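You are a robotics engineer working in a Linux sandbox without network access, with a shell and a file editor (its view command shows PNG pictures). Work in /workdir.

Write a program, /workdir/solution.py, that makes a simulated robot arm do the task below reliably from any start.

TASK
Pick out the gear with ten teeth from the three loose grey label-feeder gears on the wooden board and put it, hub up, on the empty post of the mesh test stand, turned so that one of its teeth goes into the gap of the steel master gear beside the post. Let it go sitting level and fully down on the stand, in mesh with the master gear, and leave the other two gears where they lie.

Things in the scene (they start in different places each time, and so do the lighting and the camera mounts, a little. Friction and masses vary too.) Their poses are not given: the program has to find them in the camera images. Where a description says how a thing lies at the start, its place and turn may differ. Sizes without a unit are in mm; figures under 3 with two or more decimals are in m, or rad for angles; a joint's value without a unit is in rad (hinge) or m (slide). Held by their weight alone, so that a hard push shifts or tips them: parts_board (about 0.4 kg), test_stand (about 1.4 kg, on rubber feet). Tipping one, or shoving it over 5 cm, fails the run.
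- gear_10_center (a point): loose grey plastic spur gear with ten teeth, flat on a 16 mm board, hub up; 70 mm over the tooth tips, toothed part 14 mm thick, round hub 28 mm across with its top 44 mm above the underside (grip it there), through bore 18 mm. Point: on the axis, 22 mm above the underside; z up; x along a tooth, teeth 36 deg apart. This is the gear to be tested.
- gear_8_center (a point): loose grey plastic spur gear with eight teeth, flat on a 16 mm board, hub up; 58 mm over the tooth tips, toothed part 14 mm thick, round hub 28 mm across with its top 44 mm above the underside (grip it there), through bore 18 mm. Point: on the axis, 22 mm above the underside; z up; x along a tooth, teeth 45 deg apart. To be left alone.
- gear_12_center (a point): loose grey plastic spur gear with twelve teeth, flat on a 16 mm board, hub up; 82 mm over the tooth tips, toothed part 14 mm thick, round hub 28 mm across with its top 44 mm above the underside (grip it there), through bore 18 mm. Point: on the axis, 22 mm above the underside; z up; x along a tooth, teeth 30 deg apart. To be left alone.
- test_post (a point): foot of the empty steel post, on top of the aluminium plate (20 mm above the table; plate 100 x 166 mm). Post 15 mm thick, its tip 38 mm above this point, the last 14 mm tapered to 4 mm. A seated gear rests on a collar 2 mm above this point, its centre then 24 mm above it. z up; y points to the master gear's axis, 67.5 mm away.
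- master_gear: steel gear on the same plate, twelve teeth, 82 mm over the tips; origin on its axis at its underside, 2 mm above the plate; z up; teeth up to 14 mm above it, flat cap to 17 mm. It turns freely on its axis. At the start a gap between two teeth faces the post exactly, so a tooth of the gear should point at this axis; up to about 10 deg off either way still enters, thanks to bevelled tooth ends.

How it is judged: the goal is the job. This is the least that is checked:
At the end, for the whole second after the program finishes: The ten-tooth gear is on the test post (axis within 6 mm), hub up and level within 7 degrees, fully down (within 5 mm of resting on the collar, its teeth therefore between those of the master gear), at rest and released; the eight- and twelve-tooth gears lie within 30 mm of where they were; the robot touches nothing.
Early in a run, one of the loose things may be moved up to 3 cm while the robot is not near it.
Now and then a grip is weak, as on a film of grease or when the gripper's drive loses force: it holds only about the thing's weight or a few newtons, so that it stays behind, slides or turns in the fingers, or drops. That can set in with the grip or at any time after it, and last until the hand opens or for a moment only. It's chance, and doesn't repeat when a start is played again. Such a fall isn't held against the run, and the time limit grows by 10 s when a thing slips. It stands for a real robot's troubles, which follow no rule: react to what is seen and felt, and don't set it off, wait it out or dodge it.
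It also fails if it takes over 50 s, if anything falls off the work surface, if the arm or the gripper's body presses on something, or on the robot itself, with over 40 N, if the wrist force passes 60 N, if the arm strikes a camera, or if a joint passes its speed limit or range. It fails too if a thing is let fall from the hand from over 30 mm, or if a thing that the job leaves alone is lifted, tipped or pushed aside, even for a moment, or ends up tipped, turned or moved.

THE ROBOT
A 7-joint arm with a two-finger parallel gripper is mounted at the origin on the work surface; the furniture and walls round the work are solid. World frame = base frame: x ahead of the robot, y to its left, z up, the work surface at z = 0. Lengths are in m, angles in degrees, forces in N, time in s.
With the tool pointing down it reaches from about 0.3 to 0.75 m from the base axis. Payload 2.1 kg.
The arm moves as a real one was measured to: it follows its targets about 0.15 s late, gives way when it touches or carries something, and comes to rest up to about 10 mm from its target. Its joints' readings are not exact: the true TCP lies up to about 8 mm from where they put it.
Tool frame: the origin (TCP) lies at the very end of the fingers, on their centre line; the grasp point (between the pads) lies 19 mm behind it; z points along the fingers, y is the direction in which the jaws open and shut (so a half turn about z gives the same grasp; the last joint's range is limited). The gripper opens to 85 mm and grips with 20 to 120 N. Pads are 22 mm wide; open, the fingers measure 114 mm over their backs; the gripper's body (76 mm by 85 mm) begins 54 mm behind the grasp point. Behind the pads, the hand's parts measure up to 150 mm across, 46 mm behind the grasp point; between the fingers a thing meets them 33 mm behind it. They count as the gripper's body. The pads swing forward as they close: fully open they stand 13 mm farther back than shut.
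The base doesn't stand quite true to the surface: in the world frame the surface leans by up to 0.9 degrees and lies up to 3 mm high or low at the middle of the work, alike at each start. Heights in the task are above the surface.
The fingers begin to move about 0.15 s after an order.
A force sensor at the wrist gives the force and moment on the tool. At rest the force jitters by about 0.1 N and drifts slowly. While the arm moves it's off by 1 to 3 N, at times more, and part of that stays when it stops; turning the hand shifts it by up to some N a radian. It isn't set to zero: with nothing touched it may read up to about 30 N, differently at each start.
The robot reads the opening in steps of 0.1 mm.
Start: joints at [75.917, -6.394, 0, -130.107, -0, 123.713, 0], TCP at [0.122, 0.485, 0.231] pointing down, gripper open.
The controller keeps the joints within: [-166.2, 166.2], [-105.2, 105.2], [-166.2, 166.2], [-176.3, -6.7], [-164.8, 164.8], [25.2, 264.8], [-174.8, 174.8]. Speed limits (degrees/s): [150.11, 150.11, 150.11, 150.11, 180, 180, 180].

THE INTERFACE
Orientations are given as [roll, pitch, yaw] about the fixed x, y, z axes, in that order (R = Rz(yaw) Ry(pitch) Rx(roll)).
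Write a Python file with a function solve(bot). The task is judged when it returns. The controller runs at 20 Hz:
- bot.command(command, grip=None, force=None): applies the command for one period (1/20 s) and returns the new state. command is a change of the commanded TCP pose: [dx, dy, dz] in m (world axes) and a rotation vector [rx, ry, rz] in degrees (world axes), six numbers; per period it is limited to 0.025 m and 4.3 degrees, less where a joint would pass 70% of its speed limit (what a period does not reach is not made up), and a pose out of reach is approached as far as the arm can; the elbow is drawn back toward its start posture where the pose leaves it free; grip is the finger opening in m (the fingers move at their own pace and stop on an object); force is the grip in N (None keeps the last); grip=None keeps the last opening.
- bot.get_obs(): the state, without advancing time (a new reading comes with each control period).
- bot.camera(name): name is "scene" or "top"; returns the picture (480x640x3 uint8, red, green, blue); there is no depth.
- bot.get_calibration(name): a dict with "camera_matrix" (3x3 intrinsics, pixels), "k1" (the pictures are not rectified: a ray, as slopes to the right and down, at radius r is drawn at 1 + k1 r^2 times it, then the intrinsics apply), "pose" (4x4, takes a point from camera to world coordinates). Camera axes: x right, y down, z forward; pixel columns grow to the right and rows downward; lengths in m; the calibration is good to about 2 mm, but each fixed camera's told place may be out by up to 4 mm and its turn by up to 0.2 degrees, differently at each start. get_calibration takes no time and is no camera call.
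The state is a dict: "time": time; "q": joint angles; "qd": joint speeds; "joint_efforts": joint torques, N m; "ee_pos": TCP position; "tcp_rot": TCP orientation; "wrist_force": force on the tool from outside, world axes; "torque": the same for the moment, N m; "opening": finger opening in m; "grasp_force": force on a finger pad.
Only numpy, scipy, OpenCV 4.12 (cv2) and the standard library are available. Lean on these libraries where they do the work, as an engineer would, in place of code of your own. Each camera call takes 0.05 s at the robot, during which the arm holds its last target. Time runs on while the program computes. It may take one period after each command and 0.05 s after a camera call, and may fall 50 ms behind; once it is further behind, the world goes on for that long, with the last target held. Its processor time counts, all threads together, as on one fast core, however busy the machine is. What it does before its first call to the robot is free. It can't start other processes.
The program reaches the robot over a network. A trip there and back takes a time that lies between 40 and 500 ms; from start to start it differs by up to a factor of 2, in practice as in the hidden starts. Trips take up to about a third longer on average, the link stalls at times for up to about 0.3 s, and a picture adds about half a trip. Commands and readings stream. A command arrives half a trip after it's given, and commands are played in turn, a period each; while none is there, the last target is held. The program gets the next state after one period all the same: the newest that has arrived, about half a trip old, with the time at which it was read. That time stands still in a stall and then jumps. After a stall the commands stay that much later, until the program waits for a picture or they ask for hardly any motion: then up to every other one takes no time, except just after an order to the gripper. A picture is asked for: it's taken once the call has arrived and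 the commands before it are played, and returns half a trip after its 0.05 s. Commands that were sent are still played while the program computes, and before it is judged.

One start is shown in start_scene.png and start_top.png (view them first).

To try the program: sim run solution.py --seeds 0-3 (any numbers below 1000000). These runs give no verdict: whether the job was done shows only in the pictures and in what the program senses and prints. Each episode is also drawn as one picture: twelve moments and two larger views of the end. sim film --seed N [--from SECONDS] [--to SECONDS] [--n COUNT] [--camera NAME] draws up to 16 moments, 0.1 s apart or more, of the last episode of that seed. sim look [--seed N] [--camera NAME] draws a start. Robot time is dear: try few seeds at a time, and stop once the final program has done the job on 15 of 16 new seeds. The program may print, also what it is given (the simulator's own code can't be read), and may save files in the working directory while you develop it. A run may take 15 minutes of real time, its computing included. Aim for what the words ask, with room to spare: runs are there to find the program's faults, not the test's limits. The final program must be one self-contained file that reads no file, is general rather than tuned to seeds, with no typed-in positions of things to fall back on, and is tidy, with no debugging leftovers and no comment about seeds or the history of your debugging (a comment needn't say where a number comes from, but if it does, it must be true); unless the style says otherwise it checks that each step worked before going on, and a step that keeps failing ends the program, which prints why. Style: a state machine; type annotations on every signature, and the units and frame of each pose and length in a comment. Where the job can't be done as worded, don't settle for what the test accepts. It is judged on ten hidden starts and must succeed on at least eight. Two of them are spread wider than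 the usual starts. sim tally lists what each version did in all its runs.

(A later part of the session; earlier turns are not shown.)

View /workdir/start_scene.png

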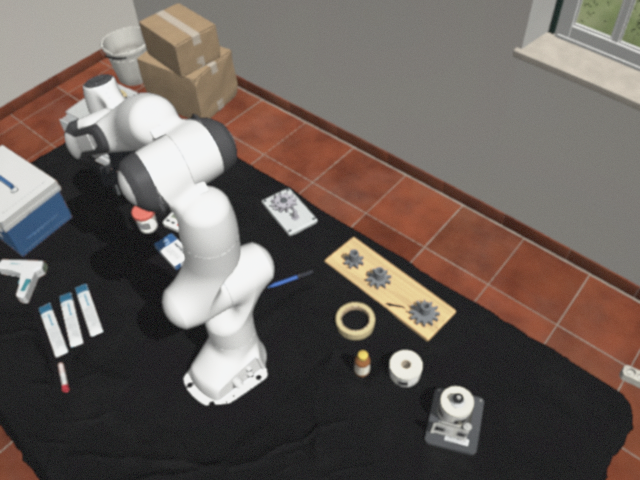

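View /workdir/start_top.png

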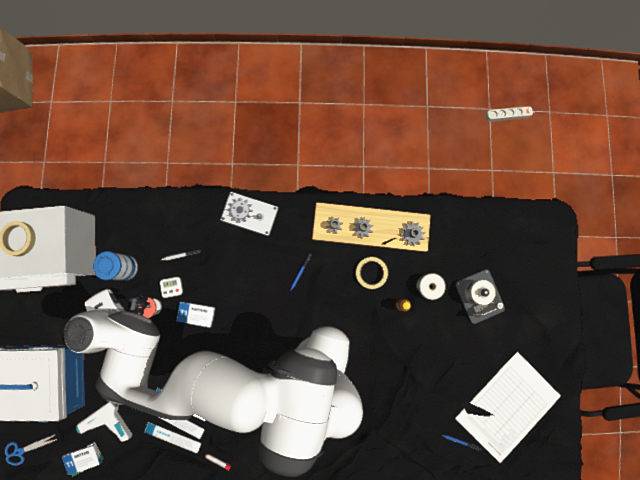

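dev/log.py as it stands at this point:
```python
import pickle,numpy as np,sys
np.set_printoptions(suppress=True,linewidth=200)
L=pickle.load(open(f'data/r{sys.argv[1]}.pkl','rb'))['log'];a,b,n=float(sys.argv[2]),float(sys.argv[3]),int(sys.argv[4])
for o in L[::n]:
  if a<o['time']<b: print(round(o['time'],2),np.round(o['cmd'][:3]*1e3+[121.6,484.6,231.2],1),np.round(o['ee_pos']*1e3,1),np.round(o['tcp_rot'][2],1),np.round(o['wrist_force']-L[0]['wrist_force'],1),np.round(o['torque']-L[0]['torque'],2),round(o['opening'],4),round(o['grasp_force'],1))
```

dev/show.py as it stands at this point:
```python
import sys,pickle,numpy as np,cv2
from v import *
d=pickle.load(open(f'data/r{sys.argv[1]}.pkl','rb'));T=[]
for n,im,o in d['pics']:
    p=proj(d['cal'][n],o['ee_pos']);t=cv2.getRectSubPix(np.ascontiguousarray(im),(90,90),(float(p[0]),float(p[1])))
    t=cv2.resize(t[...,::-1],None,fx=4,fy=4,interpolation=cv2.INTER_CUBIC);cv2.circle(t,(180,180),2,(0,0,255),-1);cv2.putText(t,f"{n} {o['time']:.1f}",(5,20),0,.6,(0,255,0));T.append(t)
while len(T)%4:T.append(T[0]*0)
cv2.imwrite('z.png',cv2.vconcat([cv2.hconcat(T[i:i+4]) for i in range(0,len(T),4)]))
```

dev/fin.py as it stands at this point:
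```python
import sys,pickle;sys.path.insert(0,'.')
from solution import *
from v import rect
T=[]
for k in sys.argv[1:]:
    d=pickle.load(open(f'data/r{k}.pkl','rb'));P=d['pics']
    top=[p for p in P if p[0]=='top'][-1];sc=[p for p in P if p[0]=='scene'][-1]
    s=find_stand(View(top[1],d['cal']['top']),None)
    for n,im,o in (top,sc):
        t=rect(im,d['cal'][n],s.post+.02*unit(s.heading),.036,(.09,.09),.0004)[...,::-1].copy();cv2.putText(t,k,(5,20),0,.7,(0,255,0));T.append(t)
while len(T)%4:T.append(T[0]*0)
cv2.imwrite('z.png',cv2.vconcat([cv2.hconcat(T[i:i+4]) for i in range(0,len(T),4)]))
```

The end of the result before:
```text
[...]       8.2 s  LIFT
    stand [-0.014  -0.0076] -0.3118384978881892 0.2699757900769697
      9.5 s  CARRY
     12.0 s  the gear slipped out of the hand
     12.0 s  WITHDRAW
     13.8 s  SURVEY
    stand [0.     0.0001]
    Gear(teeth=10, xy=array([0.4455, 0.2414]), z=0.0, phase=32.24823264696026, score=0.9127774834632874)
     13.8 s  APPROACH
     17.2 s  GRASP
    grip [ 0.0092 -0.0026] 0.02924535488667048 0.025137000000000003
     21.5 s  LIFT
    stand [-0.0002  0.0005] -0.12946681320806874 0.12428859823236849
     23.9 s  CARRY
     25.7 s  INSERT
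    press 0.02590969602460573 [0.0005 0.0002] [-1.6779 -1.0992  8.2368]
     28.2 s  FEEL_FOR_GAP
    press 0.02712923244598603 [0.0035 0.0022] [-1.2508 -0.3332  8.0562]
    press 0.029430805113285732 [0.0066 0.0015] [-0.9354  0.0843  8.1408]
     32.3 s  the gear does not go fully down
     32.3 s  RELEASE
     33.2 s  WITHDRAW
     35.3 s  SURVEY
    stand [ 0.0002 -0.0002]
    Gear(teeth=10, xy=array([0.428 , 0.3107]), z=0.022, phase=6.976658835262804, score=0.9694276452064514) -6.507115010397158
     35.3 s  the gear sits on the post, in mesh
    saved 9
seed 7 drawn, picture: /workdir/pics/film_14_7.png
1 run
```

```bash
cd /workdir; python3 dev/log.py 7 14 21 2;echo; python3 dev/log.py 9 17.5 33.5 4; python3 dev/show.py 9; cp z.png z2.png; python3 dev/fin.py 7 8 9
```

View /workdir/z.png

View /workdir/pics/film_14_7.png

```text
14.07 [481.5 155.6  76.6] [473.3 154.8  83.6] 21.2 [-1.3  0.8  5.9] [0.08 0.39 0.04] 0.0258 69.6
14.17 [481.4 155.5  75. ] [474.2 155.   83.7] 21.2 [-0.6  0.9  3.2] [0.09 0.19 0.03] 0.0258 69.1
14.27 [481.1 155.4  74.3] [474.4 155.1  83.4] 21.2 [-1.3  0.9  5.4] [0.08 0.41 0.05] 0.0258 69.4
14.37 [480.9 155.3  73.7] [474.5 155.2  83.3] 21.2 [-1.6  0.8  6.8] [0.08 0.5  0.05] 0.0258 69.5
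14.47 [480.7 155.3  74.3] [474.5 155.1  83.3] 21.2 [-1.8  0.8  7.3] [0.11 0.53 0.05] 0.0258 69.6
14.57 [480.7 155.3  79. ] [474.5 155.2  83.3] 21.2 [-1.8  0.9  7.7] [0.13 0.56 0.04] 0.0258 69.6
14.67 [480.7 155.3  81.9] [474.6 155.2  83.3] 21.2 [-1.9  0.9  7.4] [0.12 0.6  0.05] 0.0258 69.6
14.77 [480.7 155.3  81.9] [475.1 155.3  83.7] 21.2 [-0.8  0.9  2.7] [0.12 0.23 0.03] 0.0258 69.2
14.87 [480.7 155.3  81.9] [475.4 155.3  83.8] 21.2 [-0.6  1.3  1.8] [0.16 0.15 0.03] 0.0258 69.1
14.96 [481.5 155.4  81.7] [475.4 155.3  83.8] 21.2 [-0.8  1.2  1.9] [0.14 0.15 0.02] 0.0258 69.1
15.07 [483.  156.   81.4] [475.3 155.3  83.8] 21.2 [-0.8  1.2  1.9] [0.17 0.19 0.03] 0.0258 69.1
15.17 [484.2 157.3  81.2] [475.5 155.3  83.9] 21.2 [-0.5  1.2  0.8] [0.15 0.09 0.02] 0.0258 69.0
15.27 [484.9 159.   80.4] [476.  155.2  84. ] 21.2 [-0.5  0.9  0.1] [0.05 0.06 0.02] 0.0258 68.9
15.37 [484.9 161.1  79.2] [476.9 155.8  84. ] 21.3 [-0.2  0.4  0.3] [-0.01  0.05  0.02] 0.0258 69.0
15.47 [483.9 162.5  78.4] [477.9 157.1  83.8] 21.3 [-0.6  0.6  1.8] [-0.06  0.06  0.03] 0.0258 69.1
15.57 [482.4 163.1  78.2] [478.6 159.1  83.6] 21.3 [-0.3 -0.1  2.9] [-0.15  0.04  0.03] 0.0258 69.2
15.67 [480.7 163.5  78.1] [478.6 160.9  83.6] 21.3 [0.4 0.1 3.2] [-0.15 -0.08  0.03] 0.0258 69.2
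15.77 [479.  163.4  78. ] [478.2 162.   83.6] 21.3 [0.2 0.  3.4] [-0.17 -0.09  0.03] 0.0258 69.3
15.87 [477.2 163.1  78. ] [478.1 162.5  83.6] 21.3 [ 0.4 -0.   3.7] [-0.18 -0.08  0.02] 0.0258 69.3
15.97 [475.6 162.3  78. ] [477.9 162.9  83.6] 21.3 [0.5 0.1 4.1] [-0.18 -0.17  0.02] 0.0258 69.3
16.07 [474.1 161.2  78.1] [477.8 162.9  83.5] 21.3 [0.8 0.3 5.2] [-0.1  -0.27  0.03] 0.0258 69.4
16.16 [472.9 159.8  78.4] [477.7 162.9  83.4] 21.3 [1.1 0.8 6. ] [ 0.04 -0.31  0.01] 0.0258 69.5
16.26 [472.  158.1  78.8] [477.7 162.8  83.3] 21.3 [0.9 1.3 7.5] [ 0.22 -0.24  0.01] 0.0258 69.7
16.37 [471.4 156.2  79.4] [477.7 162.7  83.2] 21.3 [0.9 2.2 7.8] [ 0.52 -0.21 -0.  ] 0.0258 69.8
16.47 [471.3 154.3  79.9] [477.4 162.3  83.3] 21.2 [0.7 2.7 7.6] [ 0.61 -0.26 -0.01] 0.0258 69.7
16.57 [471.5 152.3  80.5] [476.6 160.8  83.3] 21.1 [0.8 2.4 6.8] [ 0.65 -0.17 -0.01] 0.0258 69.7
16.67 [472.2 150.4  80.9] [475.8 158.7  83.4] 20.9 [0.6 2.6 6.4] [ 0.62 -0.09 -0.  ] 0.0258 69.6
16.76 [473.3 148.6  81.2] [475.3 156.7  83.5] 20.8 [0.4 2.8 6. ] [ 0.63 -0.06 -0.  ] 0.0258 69.6
16.87 [474.8 147.1  81.6] [475.2 154.6  83.5] 20.6 [-0.3  2.9  5.9] [ 0.63  0.09 -0.01] 0.0258 69.5
16.97 [476.5 145.9  81.9] [475.6 152.8  83.5] 20.4 [-0.6  2.6  5.9] [0.6  0.15 0.01] 0.0258 69.5
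17.07 [478.5 145.1  82.2] [476.1 151.1  83.5] 20.2 [-0.4  2.7  5.7] [0.61 0.17 0.01] 0.0258 69.5
17.17 [480.7 144.7  82.5] [476.6 149.6  83.5] 20.0 [-0.7  2.7  5.5] [0.59 0.17 0.02] 0.0258 69.5
17.27 [482.9 144.7  82.8] [477.1 148.3  83.6] 20.0 [-0.5  2.   3.9] [0.47 0.12 0.02] 0.0258 69.4
17.37 [485.1 145.3  82.7] [477.5 146.9  83.6] 19.9 [-0.3  1.8  1.4] [0.29 0.01 0.02] 0.0258 69.0
17.47 [487.2 146.3  82. ] [478.  145.5  83.5] 19.9 [ 0.2  1.  -1.5] [ 0.05 -0.07  0.02] 0.0258 68.8
17.57 [489.1 147.7  80.8] [478.4 144.8  83.5] 19.9 [-0.3  1.2 -1.3] [ 0.04 -0.03  0.01] 0.0258 68.8
17.66 [490.6 149.6  79.6] [479.6 145.2  83.5] 19.9 [ 0.1  0.9 -1.2] [ 0.04 -0.04  0.01] 0.0258 68.8
17.76 [491.7 151.7  78.4] [481.5 145.8  83. ] 19.9 [ 0.3  1.  -1.1] [ 0.05 -0.05  0.02] 0.0258 68.8
17.87 [492.4 154.   77.2] [483.3 146.9  81.5] 19.9 [-0.1  0.9 -1.3] [ 0.04 -0.06  0.02] 0.0258 68.8
17.97 [491.7 154.5  76.6] [484.5 148.9  79.9] 20.1 [-0.   1.1 -1.4] [ 0.05 -0.05  0.03] 0.0258 68.8
18.07 [487.  150.3  76.6] [485.3 149.9  78.8] 20.2 [-1.6 -3.7  2.3] [-1.3   0.52  0.16] 0.0258 68.9
18.17 [484.  147.8  76.6] [485.4 149.5  78.4] 20.1 [-1.6 -2.5  1.3] [-0.95  0.5   0.12] 0.0258 68.9
18.27 [483.9 147.4  73.9] [484.5 148.6  77.8] 20.1 [ 0.8 -0.6 -0.2] [-0.35 -0.29  0.04] 0.0258 69.0
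18.36 [484.  147.3  71.3] [483.9 147.8  77. ] 20.0 [ 1.9  0.1 -0.7] [-0.12 -0.58  0.  ] 0.0258 69.0
18.46 [484.1 147.3  68.7] [483.7 147.4  76.4] 20.0 [1.9 0.3 0.2] [-0.18 -0.67 -0.02] 0.0258 69.0
18.57 [484.3 147.2  66. ] [483.7 146.9  75.4] 19.9 [ 2.1 -0.   0.4] [-0.26 -0.76 -0.02] 0.0258 69.0
18.66 [484.5 147.1  63.4] [483.9 146.5  73.9] 19.9 [ 2.2 -0.4  1.1] [-0.45 -0.81 -0.01] 0.0258 69.1
18.77 [484.7 146.9  60.7] [484.  145.4  71.3] 19.8 [ 2.4 -1.4  1.1] [-0.69 -0.78  0.01] 0.0258 69.1
18.87 [485.  146.6  58.1] [484.2 144.3  68.4] 19.7 [ 2.6 -2.1  2.8] [-0.75 -0.86 -0.01] 0.0258 69.4
18.97 [485.3 146.2  57.3] [484.9 143.9  67. ] 19.7 [ 1.8 -2.1  5.3] [-0.69 -0.45  0.04] 0.0258 69.5
19.07 [485.5 145.8  56.7] [485.1 143.8  66.8] 19.7 [ 1.6 -2.1  5.8] [-0.74 -0.42  0.03] 0.0258 69.5
19.17 [485.6 145.5  56.2] [485.2 143.6  66.4] 19.7 [ 1.7 -2.   5.6] [-0.72 -0.45  0.04] 0.0258 69.5
19.27 [485.8 145.1  55.6] [485.5 143.3  65.7] 19.7 [ 1.8 -2.1  5.3] [-0.7  -0.49  0.02] 0.0258 69.4
19.37 [486.1 144.8  55. ] [485.5 142.9  64.6] 19.7 [ 2.7 -1.8  1.3] [-0.74 -0.93 -0.01] 0.0258 69.2
19.47 [486.4 144.4  52.4] [485.8 142.4  61.5] 19.6 [ 3.  -1.4  0.1] [-0.65 -0.98 -0.01] 0.0258 69.1
19.56 [486.7 144.2  49.7] [485.9 142.2  58.7] 19.6 [ 3.2 -1.4  0.2] [-0.63 -0.95 -0.01] 0.0258 69.1
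19.67 [487.1 143.9  47.1] [486.  142.2  56.2] 19.6 [ 3.  -1.1  0.3] [-0.52 -0.9  -0.03] 0.0258 69.1
19.77 [487.4 143.6  44.5] [486.  142.1  53.9] 19.6 [ 2.6 -0.7 -0. ] [-0.48 -0.88 -0.02] 0.0258 69.1
19.87 [487.7 143.5  41.8] [486.  142.1  51.4] 19.7 [ 2.8 -0.7  0.1] [-0.4  -0.86 -0.03] 0.0258 69.1
19.97 [488.  143.3  39.2] [486.  142.1  48.6] 19.7 [ 2.6 -0.4 -0.2] [-0.35 -0.86 -0.03] 0.0258 69.1
20.07 [488.2 143.1  37.8] [486.5 142.2  47.6] 19.7 [ 0.3 -0.7  7.8] [-0.29 -0.01  0.04] 0.0258 69.7
20.17 [488.2 143.   37.5] [486.5 142.2  47.6] 19.8 [ 0.3 -0.6  7.4] [-0.25  0.01  0.03] 0.0258 69.7
20.27 [488.2 142.9  37.2] [486.5 142.1  47.6] 19.8 [ 0.4 -0.6  7.3] [-0.24 -0.01  0.01] 0.0258 69.7
20.37 [488.2 142.8  36.8] [486.5 142.1  47.6] 19.8 [ 0.3 -0.6  7.5] [-0.23 -0.02  0.02] 0.0258 69.7
20.47 [488.2 142.8  39.9] [486.5 142.1  47.6] 19.8 [ 0.4 -0.5  7.8] [-0.22 -0.04  0.03] 0.0258 69.7
20.57 [488.2 142.8  44.9] [486.4 142.1  47.6] 19.8 [ 0.4 -0.5  7.8] [-0.2  -0.03  0.03] 0.0258 69.7
20.67 [488.2 142.8  45.7] [486.6 142.1  47.7] 19.8 [-0.2 -0.5  6.6] [-0.25  0.11  0.04] 0.0258 69.6
20.77 [488.2 142.8  45.7] [486.7 142.2  47.7] 19.9 [-0.7 -0.5  5.3] [-0.25  0.26  0.06] 0.0258 69.5
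20.87 [488.2 142.8  45.7] [486.7 142.2  47.7] 19.9 [-0.6 -0.5  5.4] [-0.23  0.24  0.06] 0.0258 69.5
20.97 [488.2 142.8  45.7] [486.7 142.2  47.8] 19.9 [-0.7 -0.5  5.3] [-0.23  0.24  0.05] 0.0258 69.5

17.65 [449.  241.5 105. ] [443.8 237.6 105.7] 46.4 [ 0.1 -0.4 -0. ] [ 0.03 -0.02 -0.04] 0.058 0.0
17.85 [450.4 242.5 105. ] [444.2 238.1 105.9] 46.4 [-0.1 -0.3 -0.3] [ 0.03 -0.02 -0.04] 0.058 0.0
18.06 [451.6 243.2 105. ] [444.9 239.  106.6] 46.5 [ 0.1 -0.3  0. ] [ 0.04 -0.02 -0.04] 0.058 0.0
18.26 [452.5 243.6 105. ] [446.  239.7 107.4] 46.5 [ 0.1 -0.4  0. ] [ 0.02 -0.02 -0.05] 0.058 0.0
18.46 [452.6 243.7 105. ] [446.8 240.2 107.3] 46.5 [-0.1 -0.4 -0.1] [ 0.03 -0.02 -0.04] 0.058 0.0
18.66 [452.7 243.7  96. ] [447.1 240.4 107. ] 46.4 [ 0.  -0.4  0.1] [ 0.02 -0.03 -0.04] 0.058 0.0
18.86 [452.9 243.7  84. ] [446.9 240.1 101. ] 46.4 [ 0.5 -0.3  1.3] [ 0.02 -0.03 -0.04] 0.058 0.0
19.06 [453.1 243.8  72. ] [447.5 239.9  86.6] 46.5 [ 0.4 -0.5 -0. ] [ 0.03 -0.02 -0.04] 0.058 0.0
19.26 [452.9 243.9  60. ] [448.2 240.1  74.2] 46.5 [ 0.2 -0.6  0.3] [ 0.04 -0.03 -0.05] 0.058 0.0
19.45 [452.6 244.   48. ] [448.5 240.2  63.4] 46.5 [-0.3 -0.5 -0. ] [ 0.04 -0.03 -0.05] 0.058 0.0
19.66 [452.1 244.   37.7] [448.4 240.3  50.9] 46.6 [-0.1 -0.5 -0.1] [ 0.04 -0.02 -0.04] 0.058 0.0
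19.86 [451.8 244.   31. ] [448.2 240.3  40. ] 46.6 [ 0.3  0.1 -0.2] [ 0.04 -0.02 -0.05] 0.058 0.0
20.05 [451.5 244.   27.2] [448.1 240.4  33.3] 46.6 [ 0.2 -0.2  0. ] [ 0.05 -0.03 -0.05] 0.058 0.0
20.26 [451.2 244.   24.9] [448.  240.6  29.8] 46.7 [-0.  -0.1  0.6] [ 0.05  0.05 -0.03] 0.058 0.3
20.46 [451.  243.8  22.9] [447.8 240.8  28.3] 46.7 [-0.3 -0.3  0.6] [ 0.07  0.06 -0.06] 0.058 0.3
20.66 [450.8 243.6  20.9] [447.7 240.8  26.6] 46.7 [-0.1 -0.3  0.6] [ 0.08  0.05 -0.05] 0.058 0.3
20.86 [450.8 243.5  20.4] [447.8 240.9  25.4] 46.7 [-0.6 -0.4  3.2] [ 0.03  0.23 -0.05] 0.058 1.5
21.06 [450.8 243.5  20.4] [450.4 241.1  28.2] 46.5 [ 0.4 -1.5  9.4] [-0.12  0.1  -0.04] 0.0402 58.4
21.26 [450.8 243.5  20.4] [454.8 238.8  31.7] 46.1 [ 1.4 -4.1  9.5] [-0.81 -0.36 -0.06] 0.0251 85.4
21.46 [450.8 243.5  20.4] [454.7 238.8  31.6] 46.1 [ 1.4 -4.   9.4] [-0.81 -0.36 -0.07] 0.0251 85.4
21.66 [450.8 243.5  25.1] [454.7 238.8  31.6] 46.1 [ 1.5 -4.   9.4] [-0.83 -0.37 -0.06] 0.0251 85.4
21.85 [450.8 243.5  44.1] [454.8 238.8  31.7] 46.1 [ 1.3 -4.1  7.3] [-0.85 -0.33 -0.07] 0.0251 85.0
22.06 [450.8 243.5  72. ] [454.9 240.5  35.3] 46.3 [-0.4 -4.9 -2.7] [-1.2   0.07  0.05] 0.0251 82.0
22.25 [450.8 243.5  99.9] [458.  246.5  59.1] 46.6 [ 0.5 -0.1 -1.5] [ 0.04 -0.01 -0.04] 0.0251 82.6
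22.46 [450.8 243.5 118.9] [457.3 248.1  95.4] 46.6 [ 0.  -0.8 -1. ] [-0.    0.01 -0.06] 0.0251 82.6
22.66 [450.8 243.5 123.6] [454.7 246.8 115.5] 46.6 [ 0.3 -0.7 -0.7] [-0.01  0.01 -0.06] 0.0251 82.6
22.86 [450.8 243.5 123.6] [453.4 246.1 119.7] 46.6 [-0.1 -0.2 -1.4] [-0.02  0.02 -0.05] 0.0251 82.6
23.2 [456.9 231.9 123.6] [453.2 245.8 119.6] 46.6 [ 0.1 -0.2 -1. ] [ 0.    0.01 -0.04] 0.0251 82.6
23.4 [474.8 192.6 123.6] [457.7 237.2 119.6] 46.1 [-0.9  1.7 -1.4] [ 0.18  0.1  -0.05] 0.0251 82.6
23.6 [485.8 163.  123.6] [477.5 194.5 119.7] 45.5 [ 0.5 -0.4  0.3] [-0.03 -0.03 -0.06] 0.0251 82.6
23.8 [486.2 161.6 123.6] [490.4 159.3 119.8] 45.4 [ 0.6 -2.3 -1.4] [-0.22 -0.07 -0.05] 0.0251 82.6
24.14 [486.  162.8 123.6] [489.3 162.3 119.8] 46.1 [-0.1 -0.4 -1. ] [ 0.02  0.01 -0.05] 0.0251 82.6
24.34 [480.1 191.3 123.6] [489.  163.2 119.7] 46.2 [ 0.4 -1.6 -0.6] [-0.09 -0.01 -0.05] 0.0251 82.6
24.54 [465.1 242.8 123.6] [482.2 187.5 121.2] 44.6 [ 0.4 -2.7 -0.5] [-0.16 -0.06 -0.07] 0.0251 82.6
24.74 [446.1 289.7 123.6] [462.9 244.7 124.8] 39.7 [-0.4 -0.1 -0.5] [ 0.04  0.01 -0.05] 0.0251 82.5
24.94 [437.1 308.3 123.6] [441.8 293.8 124.1] 34.0 [-0.1  0.7 -1.7] [ 0.13  0.06 -0.07] 0.0251 82.5
25.14 [437.1 308.3 123.6] [433.6 311.8 122.8] 30.6 [-0.7  0.4 -1.1] [ 0.1   0.05 -0.07] 0.0251 82.6
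25.34 [437.8 307.4 123.6] [435.2 309.9 122.8] 29.7 [ 0.3 -0.4 -0.9] [-0.01 -0.01 -0.08] 0.0251 82.6
25.54 [438.5 306.9 123.6] [435.8 309.1 122.8] 29.6 [-0.2 -0.6 -0.7] [-0.   -0.01 -0.07] 0.0251 82.6
25.74 [438.5 306.9 123.6] [436.5 308.4 123. ] 29.5 [-0.  -0.6 -0.8] [-0.01 -0.02 -0.08] 0.0251 82.6
25.94 [438.6 306.9 118.3] [436.6 308.1 122.8] 29.5 [-0.2 -0.5 -0.8] [ 0.   -0.01 -0.07] 0.0251 82.6
26.14 [438.9 307.1 113. ] [435.4 307.  118.9] 29.4 [ 0.1 -0.7 -1.1] [ 0.   -0.02 -0.08] 0.0251 82.6
26.34 [439.8 307.8 107.7] [433.8 305.6 113.1] 29.4 [-0.2 -0.1 -0.5] [ 0.01 -0.02 -0.07] 0.0251 82.6
26.53 [441.2 308.9 102.4] [433.4 305.2 108.8] 29.4 [ 0.1 -0.8 -1.1] [ 0.02 -0.05 -0.07] 0.0251 82.6
26.74 [442.6 310.1  97.2] [433.7 305.4 103.8] 29.4 [-0.1 -0.5 -0.8] [ 0.02 -0.05 -0.08] 0.0251 82.6
26.94 [443.8 311.1  91.9] [435.1 306.4  98.5] 29.3 [-0.1 -0.8 -1.2] [ 0.02 -0.05 -0.06] 0.0251 82.6
27.14 [444.3 311.7  86.6] [436.4 307.4  93.1] 29.3 [ 0.  -1.1 -0.7] [ 0.02 -0.06 -0.08] 0.0251 82.6
27.33 [444.5 312.   81.3] [437.  308.   88.1] 29.3 [ 0.  -0.6 -0.9] [ 0.03 -0.06 -0.06] 0.0251 82.6
27.54 [444.5 312.   76. ] [437.2 308.3  82.6] 29.4 [-0.  -0.6 -1. ] [ 0.02 -0.04 -0.07] 0.0251 82.6
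27.74 [444.4 312.   71.7] [437.5 308.5  79.1] 29.3 [-1.4 -1.6  4.1] [-0.26  0.44 -0.05] 0.0251 83.2
27.94 [444.3 311.9  70.1] [437.5 308.5  79. ] 29.3 [-1.3 -1.5  5.6] [-0.2   0.47 -0.04] 0.0251 83.5
28.14 [444.2 311.8  69. ] [437.5 308.5  78.8] 29.4 [-1.6 -1.7  6.9] [-0.25  0.55 -0.04] 0.0251 83.7
28.34 [444.1 311.7  73.1] [437.5 308.5  78.7] 29.4 [-1.7 -1.9  7.8] [-0.25  0.62 -0.04] 0.0251 83.8
28.54 [444.1 311.7  86.7] [437.9 308.8  79. ] 29.4 [-3.8 -3.2  5.8] [-0.7   1.14 -0.01] 0.0251 83.2
28.74 [444.1 311.7  86.7] [441.7 311.4  82.4] 29.4 [ 0.1 -0.3 -0.9] [ 0.05 -0.08 -0.06] 0.0251 82.7
28.94 [444.1 311.7  86.7] [442.6 312.   83.2] 29.4 [ 0.  -0.7 -1. ] [ 0.   -0.04 -0.07] 0.0251 82.6
29.14 [444.1 311.7  85.4] [442.5 312.   83.2] 34.2 [-0.2 -0.4 -0.9] [ 0.02 -0.03 -0.07] 0.0251 82.6
29.34 [444.1 311.7  80.1] [442.6 311.9  83.2] 39.5 [ 0.1 -0.6 -0.8] [ 0.   -0.03 -0.07] 0.0251 82.6
29.54 [444.1 311.7  74.8] [441.5 311.1  81.8] 40.6 [ 0.2 -0.6 -0.9] [ 0.02 -0.03 -0.06] 0.0251 82.6
29.73 [444.1 311.7  71.4] [440.7 310.5  80.2] 40.8 [-1.1 -0.9  4.6] [-0.11  0.35 -0.05] 0.0251 83.3
29.94 [444.1 311.7  70.1] [440.6 310.4  80. ] 40.8 [-1.2 -0.9  6.7] [-0.13  0.42 -0.05] 0.0251 83.7
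30.14 [444.  311.7  74.2] [440.5 310.4  79.9] 40.8 [-1.2 -1.   7.7] [-0.14  0.45 -0.05] 0.0251 83.8
30.34 [444.  311.7  87.9] [440.7 310.6  80.1] 40.9 [-2.4 -1.8  5.2] [-0.37  0.79 -0.02] 0.0251 83.4
30.53 [444.  311.7  87.9] [442.3 311.6  82.2] 40.9 [ 0.1 -0.6 -1. ] [ 0.02 -0.04 -0.06] 0.0251 82.7
30.74 [444.  311.7  87.9] [443.4 312.4  83.1] 40.9 [-0.1 -0.4 -0.9] [ 0.02 -0.04 -0.06] 0.0251 82.6
30.94 [444.  311.7  87.9] [443.7 311.9  83.1] 38.3 [ 0.1 -0.6 -1.3] [ 0.01 -0.03 -0.06] 0.0251 82.6
31.14 [444.  311.7  87.9] [444.4 311.   83.1] 29.4 [ 0.2 -0.8 -0.3] [ 0.   -0.02 -0.08] 0.0251 82.6
31.34 [444.  311.7  85.3] [444.5 310.8  83.1] 20.7 [-1.1 -1.4  0.6] [-0.2   0.28 -0.07] 0.0251 82.7
31.54 [444.  311.7  80. ] [444.7 310.6  83.2] 17.6 [-1.2 -1.5  1.5] [-0.23  0.39 -0.07] 0.0251 82.7
31.74 [444.  311.6  75.6] [444.4 310.3  82.9] 17.0 [-0.6 -0.9  3.7] [-0.04  0.17 -0.09] 0.0251 83.0
31.94 [444.  311.6  74.1] [443.8 310.   82.5] 16.9 [-0.9 -0.6  6. ] [ 0.07  0.3  -0.09] 0.0251 83.4
32.14 [444.  311.6  73. ] [443.7 309.8  82.3] 16.9 [-0.9 -0.6  6.8] [ 0.08  0.32 -0.1 ] 0.0251 83.5
32.34 [444.  311.6  73. ] [443.6 309.8  82.2] 16.9 [-1.  -0.5  7.4] [ 0.09  0.34 -0.09] 0.0251 83.6
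32.54 [444.  311.6  80.4] [443.6 309.7  82.2] 16.9 [-1.  -0.6  7.6] [ 0.07  0.37 -0.09] 0.0251 83.6
32.74 [444.  311.6  80.4] [443.7 309.8  82.3] 16.9 [-1.7 -1.1  6.6] [-0.09  0.55 -0.07] 0.0251 83.5
32.94 [444.  311.6  80.4] [443.7 309.8  82.3] 16.9 [-1.6 -1.1  6.7] [-0.09  0.56 -0.09] 0.0251 83.5
33.13 [444.  311.6  80.4] [443.2 309.5  81.9] 16.8 [-0.1 -0.7 -0. ] [ 0.05 -0.04 -0.09] 0.0459 0.0
33.34 [444.  311.6  85.8] [443.2 309.5  81.9] 16.8 [-0.1 -0.6 -0. ] [ 0.04 -0.03 -0.09] 0.046 0.0
```

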